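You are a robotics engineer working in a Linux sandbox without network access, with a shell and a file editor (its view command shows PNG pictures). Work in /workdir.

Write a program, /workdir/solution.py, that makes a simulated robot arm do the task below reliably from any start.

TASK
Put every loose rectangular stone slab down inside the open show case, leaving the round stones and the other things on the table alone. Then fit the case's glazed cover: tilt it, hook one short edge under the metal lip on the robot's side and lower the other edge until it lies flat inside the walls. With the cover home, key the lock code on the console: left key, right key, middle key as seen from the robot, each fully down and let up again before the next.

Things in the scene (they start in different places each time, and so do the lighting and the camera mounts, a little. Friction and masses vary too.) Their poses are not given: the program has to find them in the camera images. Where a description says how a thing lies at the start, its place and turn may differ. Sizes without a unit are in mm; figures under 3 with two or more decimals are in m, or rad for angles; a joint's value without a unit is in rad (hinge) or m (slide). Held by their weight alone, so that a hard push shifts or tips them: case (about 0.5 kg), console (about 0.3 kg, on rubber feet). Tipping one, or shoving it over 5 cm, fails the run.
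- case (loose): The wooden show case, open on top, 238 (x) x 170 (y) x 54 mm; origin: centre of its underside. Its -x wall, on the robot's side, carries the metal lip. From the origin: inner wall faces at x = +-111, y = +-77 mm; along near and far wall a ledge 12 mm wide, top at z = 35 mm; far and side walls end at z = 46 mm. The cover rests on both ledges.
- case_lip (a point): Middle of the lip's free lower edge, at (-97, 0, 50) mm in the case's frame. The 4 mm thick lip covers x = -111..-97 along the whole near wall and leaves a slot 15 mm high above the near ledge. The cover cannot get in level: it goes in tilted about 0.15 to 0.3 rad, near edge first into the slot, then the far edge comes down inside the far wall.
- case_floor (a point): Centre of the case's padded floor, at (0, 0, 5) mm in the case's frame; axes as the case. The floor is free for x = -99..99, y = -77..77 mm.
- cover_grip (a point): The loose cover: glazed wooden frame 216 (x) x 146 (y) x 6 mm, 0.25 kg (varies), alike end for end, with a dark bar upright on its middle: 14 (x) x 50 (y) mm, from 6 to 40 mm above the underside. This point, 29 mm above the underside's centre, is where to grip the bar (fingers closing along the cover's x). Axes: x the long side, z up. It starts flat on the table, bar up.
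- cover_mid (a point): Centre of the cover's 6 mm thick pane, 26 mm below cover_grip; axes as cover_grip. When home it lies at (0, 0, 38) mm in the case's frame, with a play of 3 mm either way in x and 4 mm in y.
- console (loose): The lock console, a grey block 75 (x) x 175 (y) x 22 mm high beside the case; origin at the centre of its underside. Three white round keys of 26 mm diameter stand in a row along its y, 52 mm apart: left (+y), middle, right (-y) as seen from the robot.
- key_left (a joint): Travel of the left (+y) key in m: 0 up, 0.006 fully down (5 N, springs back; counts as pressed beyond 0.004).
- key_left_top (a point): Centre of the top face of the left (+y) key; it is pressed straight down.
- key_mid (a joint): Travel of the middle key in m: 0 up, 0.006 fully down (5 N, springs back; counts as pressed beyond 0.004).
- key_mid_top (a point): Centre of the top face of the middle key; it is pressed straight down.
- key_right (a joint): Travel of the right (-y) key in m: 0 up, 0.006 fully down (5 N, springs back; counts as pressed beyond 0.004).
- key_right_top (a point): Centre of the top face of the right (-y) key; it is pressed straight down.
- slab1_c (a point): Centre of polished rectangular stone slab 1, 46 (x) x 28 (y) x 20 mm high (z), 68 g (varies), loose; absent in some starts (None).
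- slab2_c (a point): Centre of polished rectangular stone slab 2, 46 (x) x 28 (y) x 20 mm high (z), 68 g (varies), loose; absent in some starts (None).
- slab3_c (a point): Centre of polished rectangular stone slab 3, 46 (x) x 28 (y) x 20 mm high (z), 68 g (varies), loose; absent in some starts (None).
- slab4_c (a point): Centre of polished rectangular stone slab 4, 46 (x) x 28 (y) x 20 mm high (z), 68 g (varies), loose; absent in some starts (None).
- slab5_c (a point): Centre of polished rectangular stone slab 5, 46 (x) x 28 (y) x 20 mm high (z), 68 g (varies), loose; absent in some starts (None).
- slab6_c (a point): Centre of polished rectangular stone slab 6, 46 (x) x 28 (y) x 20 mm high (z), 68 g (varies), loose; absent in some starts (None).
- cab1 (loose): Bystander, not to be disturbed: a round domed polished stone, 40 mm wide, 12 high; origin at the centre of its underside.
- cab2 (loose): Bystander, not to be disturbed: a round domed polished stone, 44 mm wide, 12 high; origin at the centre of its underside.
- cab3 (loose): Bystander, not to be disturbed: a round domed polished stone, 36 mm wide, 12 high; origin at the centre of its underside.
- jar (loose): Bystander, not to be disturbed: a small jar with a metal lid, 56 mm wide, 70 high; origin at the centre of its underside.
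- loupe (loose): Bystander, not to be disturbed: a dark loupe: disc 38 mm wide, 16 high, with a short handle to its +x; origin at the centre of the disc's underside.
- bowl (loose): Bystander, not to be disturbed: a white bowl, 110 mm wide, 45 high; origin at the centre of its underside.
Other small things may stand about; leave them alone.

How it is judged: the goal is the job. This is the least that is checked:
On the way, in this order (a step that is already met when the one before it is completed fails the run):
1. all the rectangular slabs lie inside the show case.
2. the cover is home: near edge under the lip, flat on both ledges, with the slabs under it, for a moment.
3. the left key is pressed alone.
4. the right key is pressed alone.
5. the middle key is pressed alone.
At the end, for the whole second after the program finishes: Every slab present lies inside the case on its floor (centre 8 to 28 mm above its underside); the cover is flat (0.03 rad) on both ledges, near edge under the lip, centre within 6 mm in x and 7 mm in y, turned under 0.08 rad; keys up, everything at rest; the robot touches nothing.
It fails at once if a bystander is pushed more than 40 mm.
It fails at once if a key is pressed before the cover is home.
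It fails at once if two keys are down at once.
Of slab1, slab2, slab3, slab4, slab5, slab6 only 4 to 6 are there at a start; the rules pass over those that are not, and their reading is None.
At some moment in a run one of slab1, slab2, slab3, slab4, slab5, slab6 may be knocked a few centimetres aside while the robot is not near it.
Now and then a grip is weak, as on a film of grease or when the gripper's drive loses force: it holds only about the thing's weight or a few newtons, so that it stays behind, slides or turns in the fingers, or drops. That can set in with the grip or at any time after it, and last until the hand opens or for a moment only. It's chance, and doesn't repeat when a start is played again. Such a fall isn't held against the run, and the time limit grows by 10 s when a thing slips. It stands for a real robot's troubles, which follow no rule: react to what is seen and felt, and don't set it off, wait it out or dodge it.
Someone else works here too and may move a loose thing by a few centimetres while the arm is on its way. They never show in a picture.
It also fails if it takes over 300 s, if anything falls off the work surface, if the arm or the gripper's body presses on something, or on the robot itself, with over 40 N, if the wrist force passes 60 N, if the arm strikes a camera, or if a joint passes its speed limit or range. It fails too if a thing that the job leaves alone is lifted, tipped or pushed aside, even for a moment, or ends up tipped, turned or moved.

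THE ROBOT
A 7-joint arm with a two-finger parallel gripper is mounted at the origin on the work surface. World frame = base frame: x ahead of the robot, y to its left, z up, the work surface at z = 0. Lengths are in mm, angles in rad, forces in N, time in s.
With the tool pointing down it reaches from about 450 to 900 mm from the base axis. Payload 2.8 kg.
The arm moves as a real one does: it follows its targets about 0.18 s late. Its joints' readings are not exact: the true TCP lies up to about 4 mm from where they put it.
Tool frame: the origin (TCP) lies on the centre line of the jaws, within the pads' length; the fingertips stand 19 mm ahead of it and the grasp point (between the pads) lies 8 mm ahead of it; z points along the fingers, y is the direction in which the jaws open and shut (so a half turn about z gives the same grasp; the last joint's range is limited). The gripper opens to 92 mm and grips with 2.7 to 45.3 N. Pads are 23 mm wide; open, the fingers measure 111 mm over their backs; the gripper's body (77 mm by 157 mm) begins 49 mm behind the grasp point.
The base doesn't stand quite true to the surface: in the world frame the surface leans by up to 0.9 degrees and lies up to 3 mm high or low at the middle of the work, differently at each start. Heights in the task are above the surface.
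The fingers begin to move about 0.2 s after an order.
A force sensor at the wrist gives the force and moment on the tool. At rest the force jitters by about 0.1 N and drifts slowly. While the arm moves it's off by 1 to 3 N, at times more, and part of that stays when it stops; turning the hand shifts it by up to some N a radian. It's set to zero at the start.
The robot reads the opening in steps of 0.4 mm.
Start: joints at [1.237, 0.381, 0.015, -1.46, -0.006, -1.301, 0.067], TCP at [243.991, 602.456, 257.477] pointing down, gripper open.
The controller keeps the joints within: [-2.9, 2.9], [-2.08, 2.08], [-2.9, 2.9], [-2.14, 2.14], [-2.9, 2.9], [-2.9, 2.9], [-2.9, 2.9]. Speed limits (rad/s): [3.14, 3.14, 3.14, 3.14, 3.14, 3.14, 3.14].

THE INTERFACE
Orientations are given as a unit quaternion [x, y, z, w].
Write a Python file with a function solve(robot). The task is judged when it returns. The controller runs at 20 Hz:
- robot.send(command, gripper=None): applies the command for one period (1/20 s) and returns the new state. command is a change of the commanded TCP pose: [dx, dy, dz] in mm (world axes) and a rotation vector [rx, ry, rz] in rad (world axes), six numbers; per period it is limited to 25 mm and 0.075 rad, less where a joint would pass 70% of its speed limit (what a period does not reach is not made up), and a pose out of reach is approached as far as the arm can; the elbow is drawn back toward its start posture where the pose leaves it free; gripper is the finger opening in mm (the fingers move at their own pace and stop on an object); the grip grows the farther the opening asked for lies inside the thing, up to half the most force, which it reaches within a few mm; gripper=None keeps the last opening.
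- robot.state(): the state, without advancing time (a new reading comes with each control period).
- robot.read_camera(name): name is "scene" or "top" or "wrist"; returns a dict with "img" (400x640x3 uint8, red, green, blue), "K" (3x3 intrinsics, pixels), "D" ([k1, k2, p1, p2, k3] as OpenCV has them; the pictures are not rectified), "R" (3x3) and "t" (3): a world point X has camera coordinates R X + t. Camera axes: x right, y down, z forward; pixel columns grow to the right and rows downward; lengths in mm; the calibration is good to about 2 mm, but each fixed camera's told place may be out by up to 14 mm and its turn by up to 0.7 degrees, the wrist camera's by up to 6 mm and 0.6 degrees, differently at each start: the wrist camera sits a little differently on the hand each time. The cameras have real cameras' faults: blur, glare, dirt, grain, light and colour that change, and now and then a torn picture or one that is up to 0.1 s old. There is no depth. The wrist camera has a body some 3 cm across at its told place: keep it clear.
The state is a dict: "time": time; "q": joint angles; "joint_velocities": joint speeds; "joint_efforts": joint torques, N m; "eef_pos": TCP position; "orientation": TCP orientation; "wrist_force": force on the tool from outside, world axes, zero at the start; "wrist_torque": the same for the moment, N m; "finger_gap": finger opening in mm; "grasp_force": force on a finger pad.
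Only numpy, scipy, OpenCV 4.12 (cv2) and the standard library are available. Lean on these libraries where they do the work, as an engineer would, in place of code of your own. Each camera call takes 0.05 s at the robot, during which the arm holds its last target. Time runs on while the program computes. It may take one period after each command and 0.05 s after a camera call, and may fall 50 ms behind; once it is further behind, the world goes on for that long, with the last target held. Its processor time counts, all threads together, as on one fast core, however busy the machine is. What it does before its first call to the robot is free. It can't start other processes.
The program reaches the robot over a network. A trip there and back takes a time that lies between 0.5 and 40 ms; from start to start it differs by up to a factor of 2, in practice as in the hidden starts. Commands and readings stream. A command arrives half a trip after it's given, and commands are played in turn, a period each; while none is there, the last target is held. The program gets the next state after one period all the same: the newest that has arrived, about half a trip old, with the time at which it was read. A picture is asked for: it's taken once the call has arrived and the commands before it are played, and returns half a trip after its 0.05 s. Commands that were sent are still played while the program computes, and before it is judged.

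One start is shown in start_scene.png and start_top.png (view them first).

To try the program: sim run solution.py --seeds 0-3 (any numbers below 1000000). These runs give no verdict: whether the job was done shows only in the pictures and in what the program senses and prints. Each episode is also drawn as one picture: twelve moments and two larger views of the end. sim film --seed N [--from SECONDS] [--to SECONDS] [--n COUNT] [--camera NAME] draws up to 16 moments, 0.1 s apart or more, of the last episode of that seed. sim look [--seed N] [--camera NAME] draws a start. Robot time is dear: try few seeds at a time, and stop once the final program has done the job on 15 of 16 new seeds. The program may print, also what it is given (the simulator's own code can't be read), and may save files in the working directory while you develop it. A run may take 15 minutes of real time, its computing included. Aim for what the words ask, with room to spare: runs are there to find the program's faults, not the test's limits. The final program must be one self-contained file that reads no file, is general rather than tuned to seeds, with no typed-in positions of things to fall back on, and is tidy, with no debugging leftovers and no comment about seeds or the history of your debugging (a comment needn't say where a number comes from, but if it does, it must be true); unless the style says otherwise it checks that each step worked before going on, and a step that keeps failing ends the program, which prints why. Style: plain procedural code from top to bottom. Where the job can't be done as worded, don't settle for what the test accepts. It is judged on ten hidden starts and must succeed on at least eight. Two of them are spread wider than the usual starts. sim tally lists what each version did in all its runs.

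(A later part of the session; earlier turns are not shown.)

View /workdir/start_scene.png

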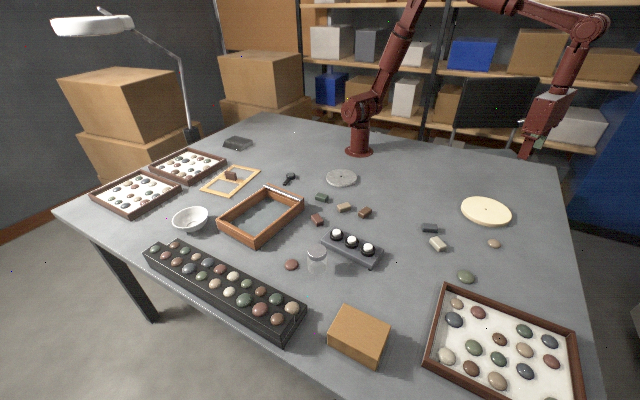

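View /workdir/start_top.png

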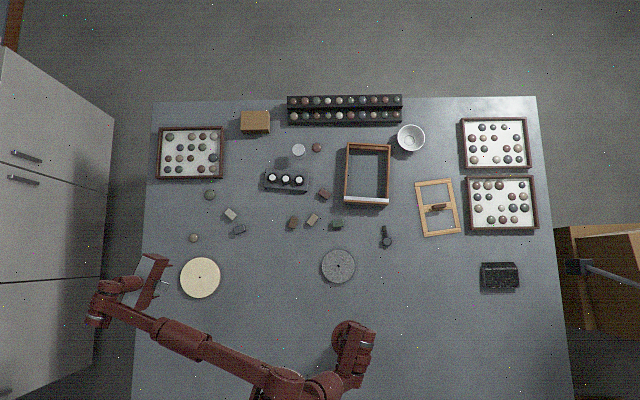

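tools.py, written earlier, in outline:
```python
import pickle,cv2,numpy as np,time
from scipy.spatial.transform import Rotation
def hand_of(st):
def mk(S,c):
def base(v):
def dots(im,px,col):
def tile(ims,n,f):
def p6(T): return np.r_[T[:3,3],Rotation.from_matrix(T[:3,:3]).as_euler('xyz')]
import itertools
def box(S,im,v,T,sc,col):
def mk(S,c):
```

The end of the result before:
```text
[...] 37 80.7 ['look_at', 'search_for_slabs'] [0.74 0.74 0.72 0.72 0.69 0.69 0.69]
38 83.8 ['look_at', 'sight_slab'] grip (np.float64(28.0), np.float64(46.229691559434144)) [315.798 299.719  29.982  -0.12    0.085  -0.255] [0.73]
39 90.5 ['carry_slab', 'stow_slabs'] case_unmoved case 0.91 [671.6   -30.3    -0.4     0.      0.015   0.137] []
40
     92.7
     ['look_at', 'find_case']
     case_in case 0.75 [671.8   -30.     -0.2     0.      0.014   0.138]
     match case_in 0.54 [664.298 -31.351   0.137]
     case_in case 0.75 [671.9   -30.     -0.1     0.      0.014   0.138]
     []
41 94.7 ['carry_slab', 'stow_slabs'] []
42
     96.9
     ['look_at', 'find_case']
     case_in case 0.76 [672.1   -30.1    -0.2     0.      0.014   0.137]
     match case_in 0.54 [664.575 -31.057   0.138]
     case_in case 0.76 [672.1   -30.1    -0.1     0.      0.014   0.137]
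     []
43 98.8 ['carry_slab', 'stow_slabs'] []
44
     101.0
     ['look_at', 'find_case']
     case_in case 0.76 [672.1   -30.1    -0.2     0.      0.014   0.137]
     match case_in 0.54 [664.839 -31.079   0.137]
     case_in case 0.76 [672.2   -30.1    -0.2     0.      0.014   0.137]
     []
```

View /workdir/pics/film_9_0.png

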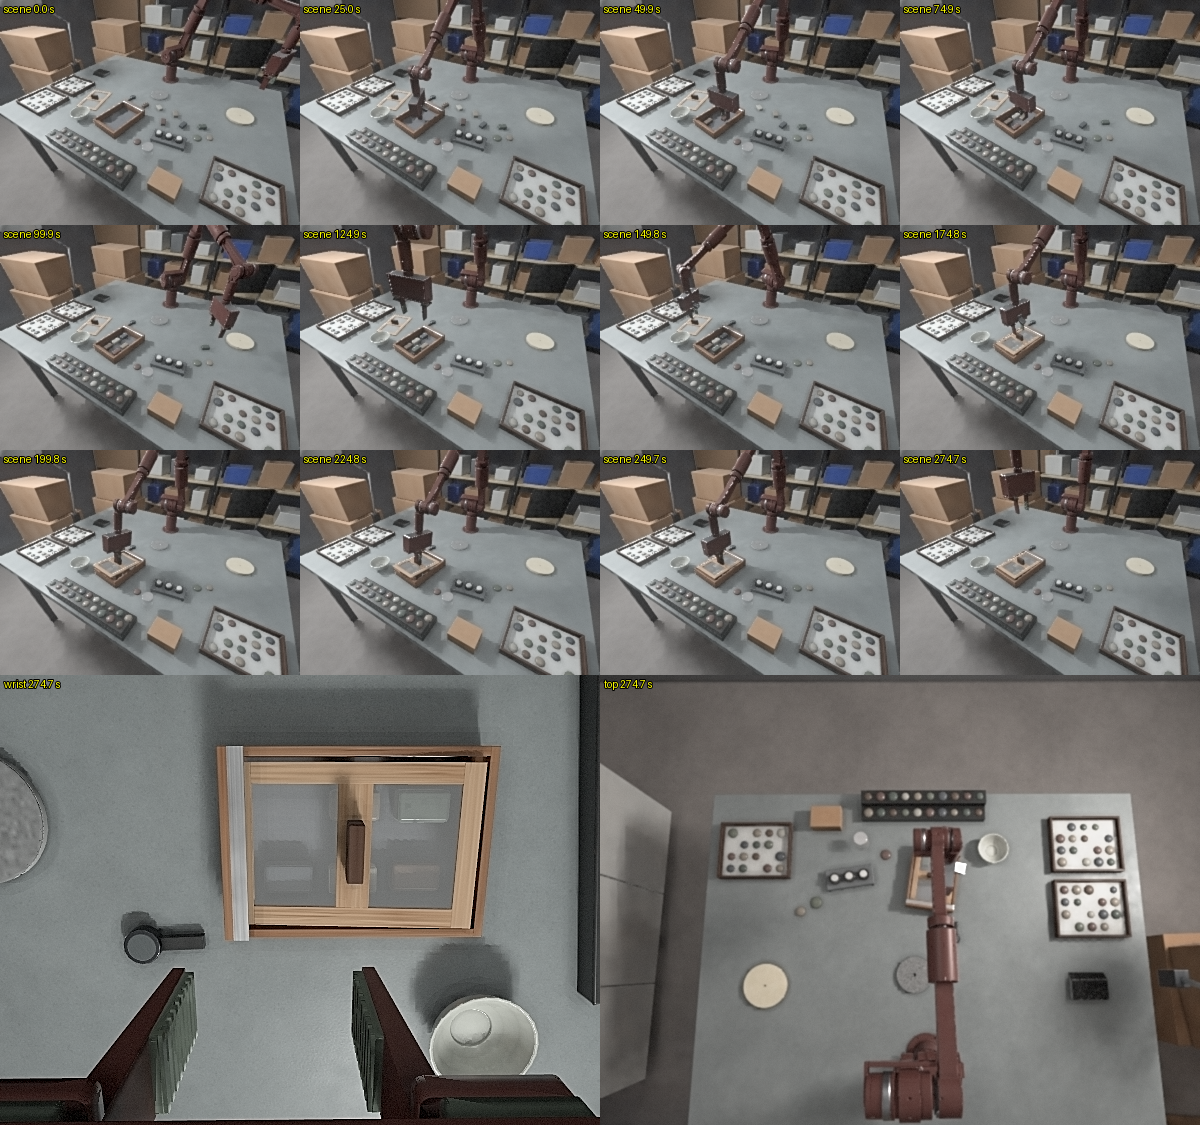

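```bash
cd /workdir; rm d/r_194*; python3 show.py 1 42 77 >/dev/null; cat > lg.py <<'E'
import sys
from tools import *
n=sys.argv[1]; t0=float(sys.argv[2]); t1=float(sys.argv[3]); k=int(sys.argv[4]) if len(sys.argv)>4 else 2
rec,log,calls=load(n)
np.set_printoptions(precision=1)
for st,ref,g,who in [l for l in log if t0<=l[0]['time']<=t1][::k]:
    H=hand_of(st)@np.diag([1,-1,-1,1.])
    print('%.2f'%st['time'],who,ref[:3,3],st['eef_pos']-ref[:3,3],1000*Rotation.from_matrix(H[:3,:3]@ref[:3,:3].T).as_rotvec(),'F',st['wrist_force'],'gap %.1f %.0f'%(st['finger_gap'],st['grasp_force']))
E
python3 lg.py 1 23.5 26; echo; python3 lg.py 1 44 52;echo; python3 lg.py 1 67 69 
```

View /workdir/d/m.png

```text
23.50 g [672.5 -30.1  55.8] [-0.6  0.3 19.7] [-0.2  2.3 -0. ] F [-8.5  2.5 -0.7] gap 0.4 0
23.60 g [672.5 -30.1  44.2] [-0.7 -0.5 19.4] [-0.1  2.7 -1.2] F [-9.   3.2  0.9] gap 0.4 0
23.70 g [672.5 -30.1  37.7] [-0.8 -0.9 14.1] [-0.   2.9 -1.8] F [-8.8  4.1 -0.5] gap 0.4 0
23.80 g [672.5 -30.1  36.4] [-0.8 -1.2  6.6] [ 0.   2.8 -2.2] F [-8.5  2.9 -0.1] gap 0.4 0
23.90 g [672.5 -30.1  36.4] [-0.6 -1.4  2.1] [ 0.   1.8 -2.4] F [-9.1  3.6  0.4] gap 0.4 0
24.00 g [672.5 -30.1  36.4] [-0.2 -1.5  0.5] [-0.   0.5 -2.4] F [-8.7  4.4  0.1] gap 0.4 0
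24.10 calibrate [672.5 -30.1  36.4] [ 0.  -1.3 -0. ] [-0.  -0.4 -2. ] F [-9.1  3.6  0.1] gap 0.4 0
24.20 calibrate [672.5 -30.1  36.4] [ 0.1 -0.7 -0.2] [ 0.  -0.7 -1.2] F [-9.   3.6  0.6] gap 0.4 0
24.30 g [672.5 -30.1  36.4] [ 0.1 -0.1 -0.4] [ 0.1 -0.6 -0.2] F [-8.6  3.5  0.4] gap 0.4 0
24.40 g [672.5 -30.1  36.1] [ 0.1  0.4 -0.1] [ 0.1 -0.3  0.6] F [-8.9  3.7 -0. ] gap 0.4 0
24.50 g [672.5 -30.1  35.1] [0.1 0.8 0.7] [ 0.  -0.3  1.1] F [-8.6  3.7  0. ] gap 0.4 0
24.60 g [672.5 -30.1  33.7] [0.1 1.  1.5] [ 0.  -0.4  1.5] F [-9.1  3.7  0.1] gap 0.4 0
24.70 g [672.5 -30.1  32.3] [0.1 1.1 1.8] [ 0.  -0.1  1.6] F [-8.8  4.2  0.1] gap 0.4 0
24.80 g [672.5 -30.1  31. ] [0.  1.  1.8] [0.  0.  1.5] F [-8.7  3.9 -0.1] gap 0.4 0
24.90 g [672.5 -30.1  29.6] [-0.   0.8  1.9] [0.1 0.1 1.1] F [-8.5  3.7 -0.2] gap 0.4 0
25.00 g [672.5 -30.1  28.2] [-0.   0.2  1.9] [-0.   0.2  0.3] F [-8.4  3.4  0. ] gap 0.4 0
25.10 g [672.5 -30.1  26.9] [-0.  -0.2  1.9] [-0.   0.2 -0.3] F [-8.3  3.6  0.5] gap 0.4 0
25.20 g [672.5 -30.1  25.5] [-0.1 -0.5  1.9] [-0.1  0.1 -0.7] F [-8.6  3.7  0.3] gap 0.4 0
25.30 g [672.5 -30.1  24.1] [-0.  -0.5  1.9] [ 0.   0.1 -0.8] F [-8.6  3.9  0.5] gap 0.4 0
25.40 g [672.5 -30.1  22.8] [-0.  -0.5  1.9] [-0.   0.  -0.7] F [-8.9  3.7  0.4] gap 0.4 0
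25.50 g [672.5 -30.1  21.4] [-0.  -0.4  2.4] [-0.2  0.5 -0.4] F [-8.9  3.7  2.6] gap 0.4 1
25.60 g [672.5 -30.5  23.8] [-0. -0. -0.] [-0.2  0.3  0.1] F [-8.9  4.1  7.5] gap 0.4 4
25.70 move [672.5 -30.5  23.8] [-0.  0. -0.] [-0.2  0.4  0.2] F [-9.   4.1  7.8] gap 0.4 4
25.80 move [672.5 -30.5  23.8] [-0. -0. -0.] [-0.3  0.6  0.2] F [-8.8  4.2  7.8] gap 0.4 4
25.90 g [672.5 -30.5  26.1] [-0.  -0.  -2.4] [-0.4  0.8  0.3] F [-8.8  4.3  8.1] gap 0.4 4
26.00 g [672.5 -30.5  37.9] [  0.   -0.1 -14. ] [-0.2  0.4  0.1] F [-8.9  3.8  2.3] gap 0.4 1

44.02 g [478.5 151.6  96.9] [-3.5 10.5  5.6] [ 2.3 -3.7 -7.5] F [-9.1  3.8  0.8] gap 91.6 0
44.12 g [483.2 139.1  91. ] [-6.  18.1  8.8] [ 2.4 -4.4 -9.8] F [-9.   4.1  0.1] gap 75.7 0
44.22 g [485.2 133.8  88.5] [-4.4 13.8  6.4] [ 1.4 -3.7 -7.7] F [-8.8  2.3  0.3] gap 52.0 0
44.32 settle [485.4 133.4  88.3] [-1.9  4.8  2.5] [ 0.1 -0.8 -6.8] F [-8.9  3.9 -0.3] gap 45.0 0
44.42 settle [485.4 133.4  88.3] [-0.8  0.1  0.5] [-1.1  1.2 -6.3] F [-8.7  2.9  0.3] gap 44.2 0
44.52 settle [485.4 133.4  88.3] [-0.7  0.3 -0.3] [-0.8  1.7 -2.2] F [-8.8  3.3  0.3] gap 43.8 0
44.62 settle [485.4 133.4  88.3] [-0.8  0.7 -0.7] [-0.7  2.   0.1] F [-8.5  3.3  0.3] gap 43.8 0
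44.72 g [485.4 133.4  87.5] [-0.9  1.2  0.1] [-0.5  2.1  1.7] F [-9.   3.5 -0.3] gap 43.8 0
44.82 g [485.4 133.4  83. ] [-0.5  0.9  4. ] [-0.4  1.3  1.4] F [-8.4  3.   0.3] gap 43.8 0
44.92 g [485.4 133.4  75. ] [0.2 0.5 9.5] [0.  0.1 0.6] F [-8.6  3.3 -0.1] gap 43.8 0
45.02 g [485.4 133.4  66.2] [ 0.3 -0.2 12.7] [-0.1  0.1 -0.7] F [-7.9  2.9 -0.6] gap 43.8 0
45.12 g [485.4 133.4  57.3] [ 0.3 -1.  13.9] [-0.5  0.5 -2. ] F [-9.4  4.   0.6] gap 43.8 0
45.22 g [485.4 133.4  48.5] [ 0.2 -1.6 14.3] [-0.9  0.6 -3. ] F [-9.   2.6 -0.3] gap 43.8 0
45.32 g [485.4 133.4  39.6] [ 0.1 -1.3 14.4] [-0.7  0.7 -2.3] F [-7.9  3.5 -0.9] gap 43.8 0
45.42 g [485.4 133.4  31.6] [ 0.1 -0.7 13.6] [-0.4  0.6 -1.4] F [-9.4  2.4  1.3] gap 43.8 0
45.52 g [485.4 133.4  27.2] [-0.1 -0.3  9.8] [-0.2  0.7 -0.5] F [-9.6  3.   0.1] gap 43.8 0
45.62 g [485.4 133.4  26.3] [-0.3 -0.   4.6] [-0.1  0.9  0. ] F [-8.3  2.8  0.5] gap 43.8 0
45.72 g [485.4 133.4  26.3] [-0.2  0.2  1.4] [0.1 0.5 0.4] F [-8.9  2.9 -0.1] gap 43.8 0
45.82 g [485.4 133.4  26.3] [-0.   0.3  0.2] [ 0.3 -0.1  0.5] F [-8.7  3.   0.2] gap 43.8 0
45.92 set_fingers [485.4 133.4  26.3] [ 0.   0.3 -0.2] [ 0.4 -0.5  0.5] F [-8.9  3.2  0.3] gap 43.8 0
46.02 set_fingers [485.4 133.4  26.3] [ 0.1  0.3 -0.4] [ 0.4 -0.5  0.5] F [-8.9  3.1  0.2] gap 43.8 0
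46.12 set_fingers [485.4 133.4  26.3] [ 0.1  0.3 -0.5] [ 0.5 -0.4  0.4] F [-8.8  3.2  0.2] gap 38.4 0
46.22 set_fingers [485.4 133.4  26.3] [ 0.   0.3 -0.5] [ 0.5 -0.3  0.2] F [-9.2  3.4  0.9] gap 27.9 23
46.32 g [485.4 133.4  26.5] [ 0.   0.4 -0.6] [ 0.5 -0.3  0.3] F [-9.1  3.2  0.6] gap 27.9 23
46.42 g [485.4 133.4  28.2] [ 0.   0.4 -2.4] [ 0.5 -0.3  0.3] F [-9.1  3.2  0.6] gap 27.9 23
46.52 g [485.4 133.4  34.6] [-0.4  0.2 -8.7] [-0.   1.3  0.3] F [-8.9  3.6  0.4] gap 27.9 23
46.62 g [485.4 133.4  48.7] [ -2.2  -0.2 -20. ] [-1.   5.9  0.3] F [-9.   2.9 -1. ] gap 27.9 23
46.72 g [485.8 133.2  68.5] [ -3.5  -0.5 -30. ] [-1.7  8.5 -1.8] F [-8.3  3.  -2.6] gap 27.9 23
46.82 g [491.7 130.2  84.4] [ -7.6   2.6 -29.9] [ -1.4   5.6 -23. ] F [-8.1  3.1 -1.7] gap 27.9 23
46.92 g [507.8 122.1  90.2] [-19.9   9.7 -19.7] [ -1.7   5.2 -68.9] F [-9.9  3.9  0.1] gap 27.9 23
47.02 g [529.4 111.3  90.6] [-30.7  15.1  -8.9] [  -2.1    3.2 -111.5] F [-10.7   3.9   0.2] gap 27.9 23
47.12 g [551.4 100.2  90.6] [-35.8  18.2  -2.5] [  -1.6    0.6 -132.5] F [-7.8  4.2 -0.8] gap 27.9 23
47.22 g [573.3  89.1  90.6] [-38.   19.4  -0.2] [  -1.9    0.4 -141.3] F [-10.6   3.1   1.9] gap 27.9 23
47.32 g [595.3  78.   90.6] [-38.8  19.9   0.6] [  -2.1    0.3 -144.8] F [-9.2  3.4  1.9] gap 27.9 23
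47.42 g [617.3  66.9  90.6] [-38.8  20.1   0.9] [  -1.8   -0.6 -146.2] F [-6.4  0.7  0.5] gap 27.9 23
47.52 g [639.3  55.8  90.6] [-38.2  20.3   1. ] [  -1.2   -2.8 -146.6] F [-5.2  1.9  0.6] gap 27.9 23
47.62 g [661.3  44.8  90.6] [-37.8  20.4   1. ] [  -0.8   -4.2 -146.7] F [-7.4  0.2  0.4] gap 27.9 23
47.72 g [683.3  33.7  90.6] [-37.8  20.4   1.1] [  -0.8   -4.2 -146.4] F [-7.4  1.8 -0.7] gap 27.9 23
47.82 g [704.9  22.8  90.6] [-37.4  20.3   1. ] [  -0.8   -4.  -144.3] F [-6.4 -0.6 -0.5] gap 27.9 23
47.92 g [721.   14.7  90.6] [-31.9  17.4   1. ] [  -0.5   -3.9 -121.8] F [-6.9  0.5 -1.1] gap 27.9 23
48.02 g [726.9  11.7  90.6] [-19.5   9.2   0.8] [  0.4  -3.7 -77.2] F [-4.2 -0.1  1.6] gap 27.9 23
48.12 settle [727.3  11.5  90.6] [-8.7 -0.2  0.7] [ -1.2  -3.2 -39.4] F [-5.2 -2.5 -0.2] gap 27.9 23
48.22 settle [727.3  11.5  90.6] [-3.3 -1.8  0.6] [  0.3  -2.5 -17.4] F [-4.  -0.9 -0.9] gap 27.9 23
48.32 settle [727.3  11.5  90.6] [-1.   0.4  0.3] [ 2.  -1.9 -5.2] F [-5.6 -0.7 -0.3] gap 27.9 23
48.42 settle [727.3  11.5  90.6] [ 0.1  1.8 -0. ] [ 2.2 -1.4  0.6] F [-5.7 -0.6 -0.5] gap 27.9 23
48.52 settle [727.3  11.5  90.6] [ 0.7  2.7 -0.3] [ 1.9 -0.9  3.7] F [-5.4 -0.4 -0.3] gap 27.9 23
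48.62 settle [727.3  11.5  90.6] [ 0.8  1.6 -0.5] [ 1.2 -0.4  2.7] F [-5.6 -1.1 -0.6] gap 27.9 23
48.72 settle [727.3  11.5  90.6] [ 0.7  0.5 -0.6] [ 0.7 -0.   1.1] F [-5.6 -0.9 -0.6] gap 27.9 23
48.87 g [727.3  11.5  90.4] [ 0.6 -0.5 -0.3] [ 0.2  0.2 -0.5] F [-5.4 -0.6 -0.1] gap 27.9 23
48.97 g [727.3  11.5  88. ] [ 0.4 -0.7  2. ] [ 0.   0.5 -1. ] F [-5.6 -0.8 -0.3] gap 27.9 23
49.07 g [727.3  11.5  81.5] [ 0.7 -0.7  7.5] [-0.  -0.1 -1.1] F [-5.4 -1.4  0.3] gap 27.9 23
49.17 g [727.3  11.5  72.8] [ 2.  -0.6 13.1] [ 0.2 -3.3 -1.1] F [-5.1 -1.2  0.1] gap 27.9 23
49.27 g [727.3  11.5  63.8] [ 1.6 -0.4 15. ] [ 0.3 -2.6 -0.9] F [-5.3 -1.   0.1] gap 27.9 23
49.37 g [727.3  11.5  54.9] [ 0.6 -0.3 15.1] [ 0.1 -0.7 -0.6] F [-5.8 -0.7 -0.7] gap 27.9 23
49.47 g [727.3  11.5  46. ] [-0.  -0.2 15. ] [ 0.   0.6 -0.4] F [-5.9 -0.9 -0.7] gap 27.9 23
49.57 g [727.3  11.5  38. ] [-0.5 -0.1 14. ] [-0.   1.2 -0.2] F [-5.9 -0.3  0.1] gap 27.9 23
49.67 g [727.3  11.5  33.5] [-0.7 -0.1 10.1] [-0.1  1.7 -0.1] F [-6.3 -2.2 -2. ] gap 27.9 23
49.77 g [727.3  11.5  32.6] [-0.9 -0.   4.8] [-0.1  1.9  0. ] F [-5.7 -1.7 -0.6] gap 27.9 23
49.87 g [727.3  11.5  32.6] [-0.7 -0.1  1.6] [-0.1  1.4 -0. ] F [-5.4 -0.8 -0.1] gap 27.9 23
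49.97 g [727.3  11.5  32.6] [-0.5 -0.1  0.5] [-0.1  0.6 -0. ] F [-5.7 -0.7  0. ] gap 27.9 23
50.07 g [727.3  11.5  32.6] [-0.4 -0.1  0. ] [-0.1  0.3  0. ] F [-5.5 -0.6 -0.3] gap 27.9 23
50.17 g [727.3  11.5  32.2] [-0.4 -0.   0.1] [-0.1  0.4  0.1] F [-5.5 -0.7 -0.2] gap 27.9 23
50.27 g [727.3  11.5  31.2] [-0.5 -0.   0.6] [-0.1  0.6  0. ] F [-5.4 -0.8 -0.2] gap 27.9 23
50.37 g [727.3  11.5  29.9] [-0.5 -0.   1.1] [-0.1  0.7  0.1] F [-5.8 -0.8 -0.1] gap 27.9 23
50.47 g [727.3  11.5  28.6] [-0.4 -0.   1.4] [-0.1  0.7  0. ] F [-5.6 -0.9  0.2] gap 27.9 23
50.57 g [727.3  11.5  27.3] [-0.3  0.   1.5] [-0.   0.6  0. ] F [-5.7 -0.7  0.2] gap 27.9 23
50.67 g [727.   11.5  28.4] [-0. -0. -0.] [-0.2  0.2  0.1] F [-5.7 -0.7  4.1] gap 27.9 23
50.77 move [727.   11.5  28.4] [ 0.  0. -0.] [-0.2  0.2  0.1] F [-5.8 -0.7  3.5] gap 27.9 23
50.87 move [727.   11.5  28.4] [-0. -0. -0.] [-0.2  0.3  0.1] F [-5.6 -0.7  3.6] gap 27.9 23
50.97 set_fingers [727.   11.5  28.4] [-0.  0. -0.] [-0.2  0.5  0.1] F [-5.7 -0.6  3.8] gap 27.9 23
51.07 set_fingers [727.   11.5  28.4] [-0. -0. -0.] [-0.2  0.7  0. ] F [-5.9 -0.5  4.2] gap 27.9 23
51.17 set_fingers [727.   11.5  28.4] [ 0.9  0.1 -1.1] [ 0.5 -2.4 -0.1] F [-5.9 -0.5  0.1] gap 37.6 0
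51.27 set_fingers [727.   11.5  28.4] [ 0.8 -0.  -1.3] [ 0.4 -2.2 -0.2] F [-5.7 -0.6 -0. ] gap 39.6 0
51.37 set_fingers [727.   11.5  28.4] [ 0.6 -0.  -1.3] [ 0.3 -1.6 -0.2] F [-5.3 -0.8  0.1] gap 40.0 0
51.47 g [727.   11.5  29.7] [ 0.2 -0.  -2.5] [ 0.2 -0.6 -0.1] F [-5.6 -0.5  0.2] gap 40.0 0
51.57 g [727.   11.5  35.9] [-0.2 -0.  -8.5] [ 0.1  1.3 -0.1] F [-5.5 -1.   0.1] gap 40.0 0
51.67 g [727.   11.5  46. ] [ -0.9   0.  -16.3] [-0.   4.3 -0. ] F [-5.7 -1.  -0.8] gap 40.0 0
51.77 g [727.   11.5  52.2] [ -0.4  -0.  -14.8] [-0.1  2.8 -0. ] F [-5.4  0.5 -0. ] gap 40.0 0
51.87 g [727.   11.5  53.4] [ 0.5 -0.  -7.8] [-0.1 -0.4  0. ] F [-5.2 -1.6  1.2] gap 40.0 0
51.97 g [727.   11.5  55.7] [ 0.7  0.  -5.3] [-0.  -1.9 -0. ] F [-6.3 -0.4  0.4] gap 40.0 0

67.01 settle [738.  -55.3  91.7] [-0.3  0.4  0. ] [ 0.7 -1.3 -0.9] F [-5.  -0.7  0. ] gap 27.9 22
67.11 settle [738.  -55.3  91.7] [ 0.5  1.1 -0.2] [ 0.9 -1.   0.6] F [-4.9 -0.5 -0.1] gap 27.9 22
67.26 g [738.  -55.3  90.8] [1.  1.6 0.5] [ 0.9 -0.6  1.4] F [-5.  -0.9 -0.1] gap 27.9 22
67.36 g [738.  -55.3  86.4] [1.  1.5 4.4] [0.6 0.  1.2] F [-4.9 -0.9 -0.3] gap 27.9 22
67.46 g [738.  -55.3  78.3] [ 2.   1.3 10.6] [ 0.4 -2.3  0.7] F [-4.9 -0.7  0.1] gap 27.9 22
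67.56 g [738.  -55.3  69.4] [ 2.3  0.9 14.3] [ 0.3 -3.5  0.3] F [-4.8  0.2 -0.8] gap 27.9 22
67.66 g [738.  -55.3  60.5] [ 1.3  0.5 14.8] [ 0.2 -1.6 -0.3] F [-6.2 -0.6 -0.2] gap 27.9 22
67.76 g [738.  -55.3  51.6] [ 0.5  0.  14.8] [ 0.1  0.  -0.7] F [-5.4 -0.9  0.3] gap 27.9 22
67.86 g [738.  -55.3  42.8] [-0.1 -0.3 14.6] [ 0.   1.  -0.9] F [-4.6 -1.4  0.4] gap 27.9 22
67.96 g [738.  -55.3  36.3] [-0.4 -0.5 13. ] [-0.9  2.1 -3.4] F [-4.7 -0.2 11.7] gap 27.9 23
68.06 move [737.6 -55.8  49.3] [-0.   0.8 -0.6] [-4.5  1.4  1.6] F [-8.4 -0.2 13.4] gap 27.9 23
68.16 move [737.6 -55.8  49.3] [-0.1  0.7 -0.5] [-1.7  1.1  0.1] F [-5.  -0.1 11.2] gap 27.9 23
68.26 g [737.6 -55.8  49.8] [-0.1  0.7 -0.9] [-2.   1.2  0. ] F [-4.4 -0.4  9.5] gap 27.9 23
68.36 g [737.6 -55.8  56.4] [-0.1  0.7 -7.6] [-2.   0.9 -0.1] F [-4.7 -0.7  6.8] gap 27.9 23
68.46 g [737.3 -55.6  74.7] [ -1.4   0.6 -25. ] [-0.6  6.2  0.8] F [-4.6 -0.2 -2. ] gap 27.9 23
68.56 g [733.  -53.6 101.4] [  0.8  -1.6 -41.7] [-0.9 18.4 -0.3] F [-5.7  0.  -0.2] gap 27.9 23
68.66 g [721.4 -47.9 132.6] [ 11.3  -7.7 -50.7] [-2.5 31.3 -3.3] F [-6.6 -0.2 -0.2] gap 27.9 23
68.76 g [705.9 -40.4 166. ] [ 21.9 -14.4 -54.6] [-4.8 40.1 -6.9] F [-5.  -1.8  1.2] gap 27.9 23
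68.86 g [690.  -32.6 199.5] [ 26.6 -15.6 -56.6] [-5.  46.4 -5.9] F [-6.4 -0.2  0.3] gap 27.9 23
68.96 g [675.7 -25.7 229.8] [ 27.  -15.3 -53.5] [-5.2 45.7 -5.5] F [-5.3 -2.2 -1.7] gap 27.9 23
```

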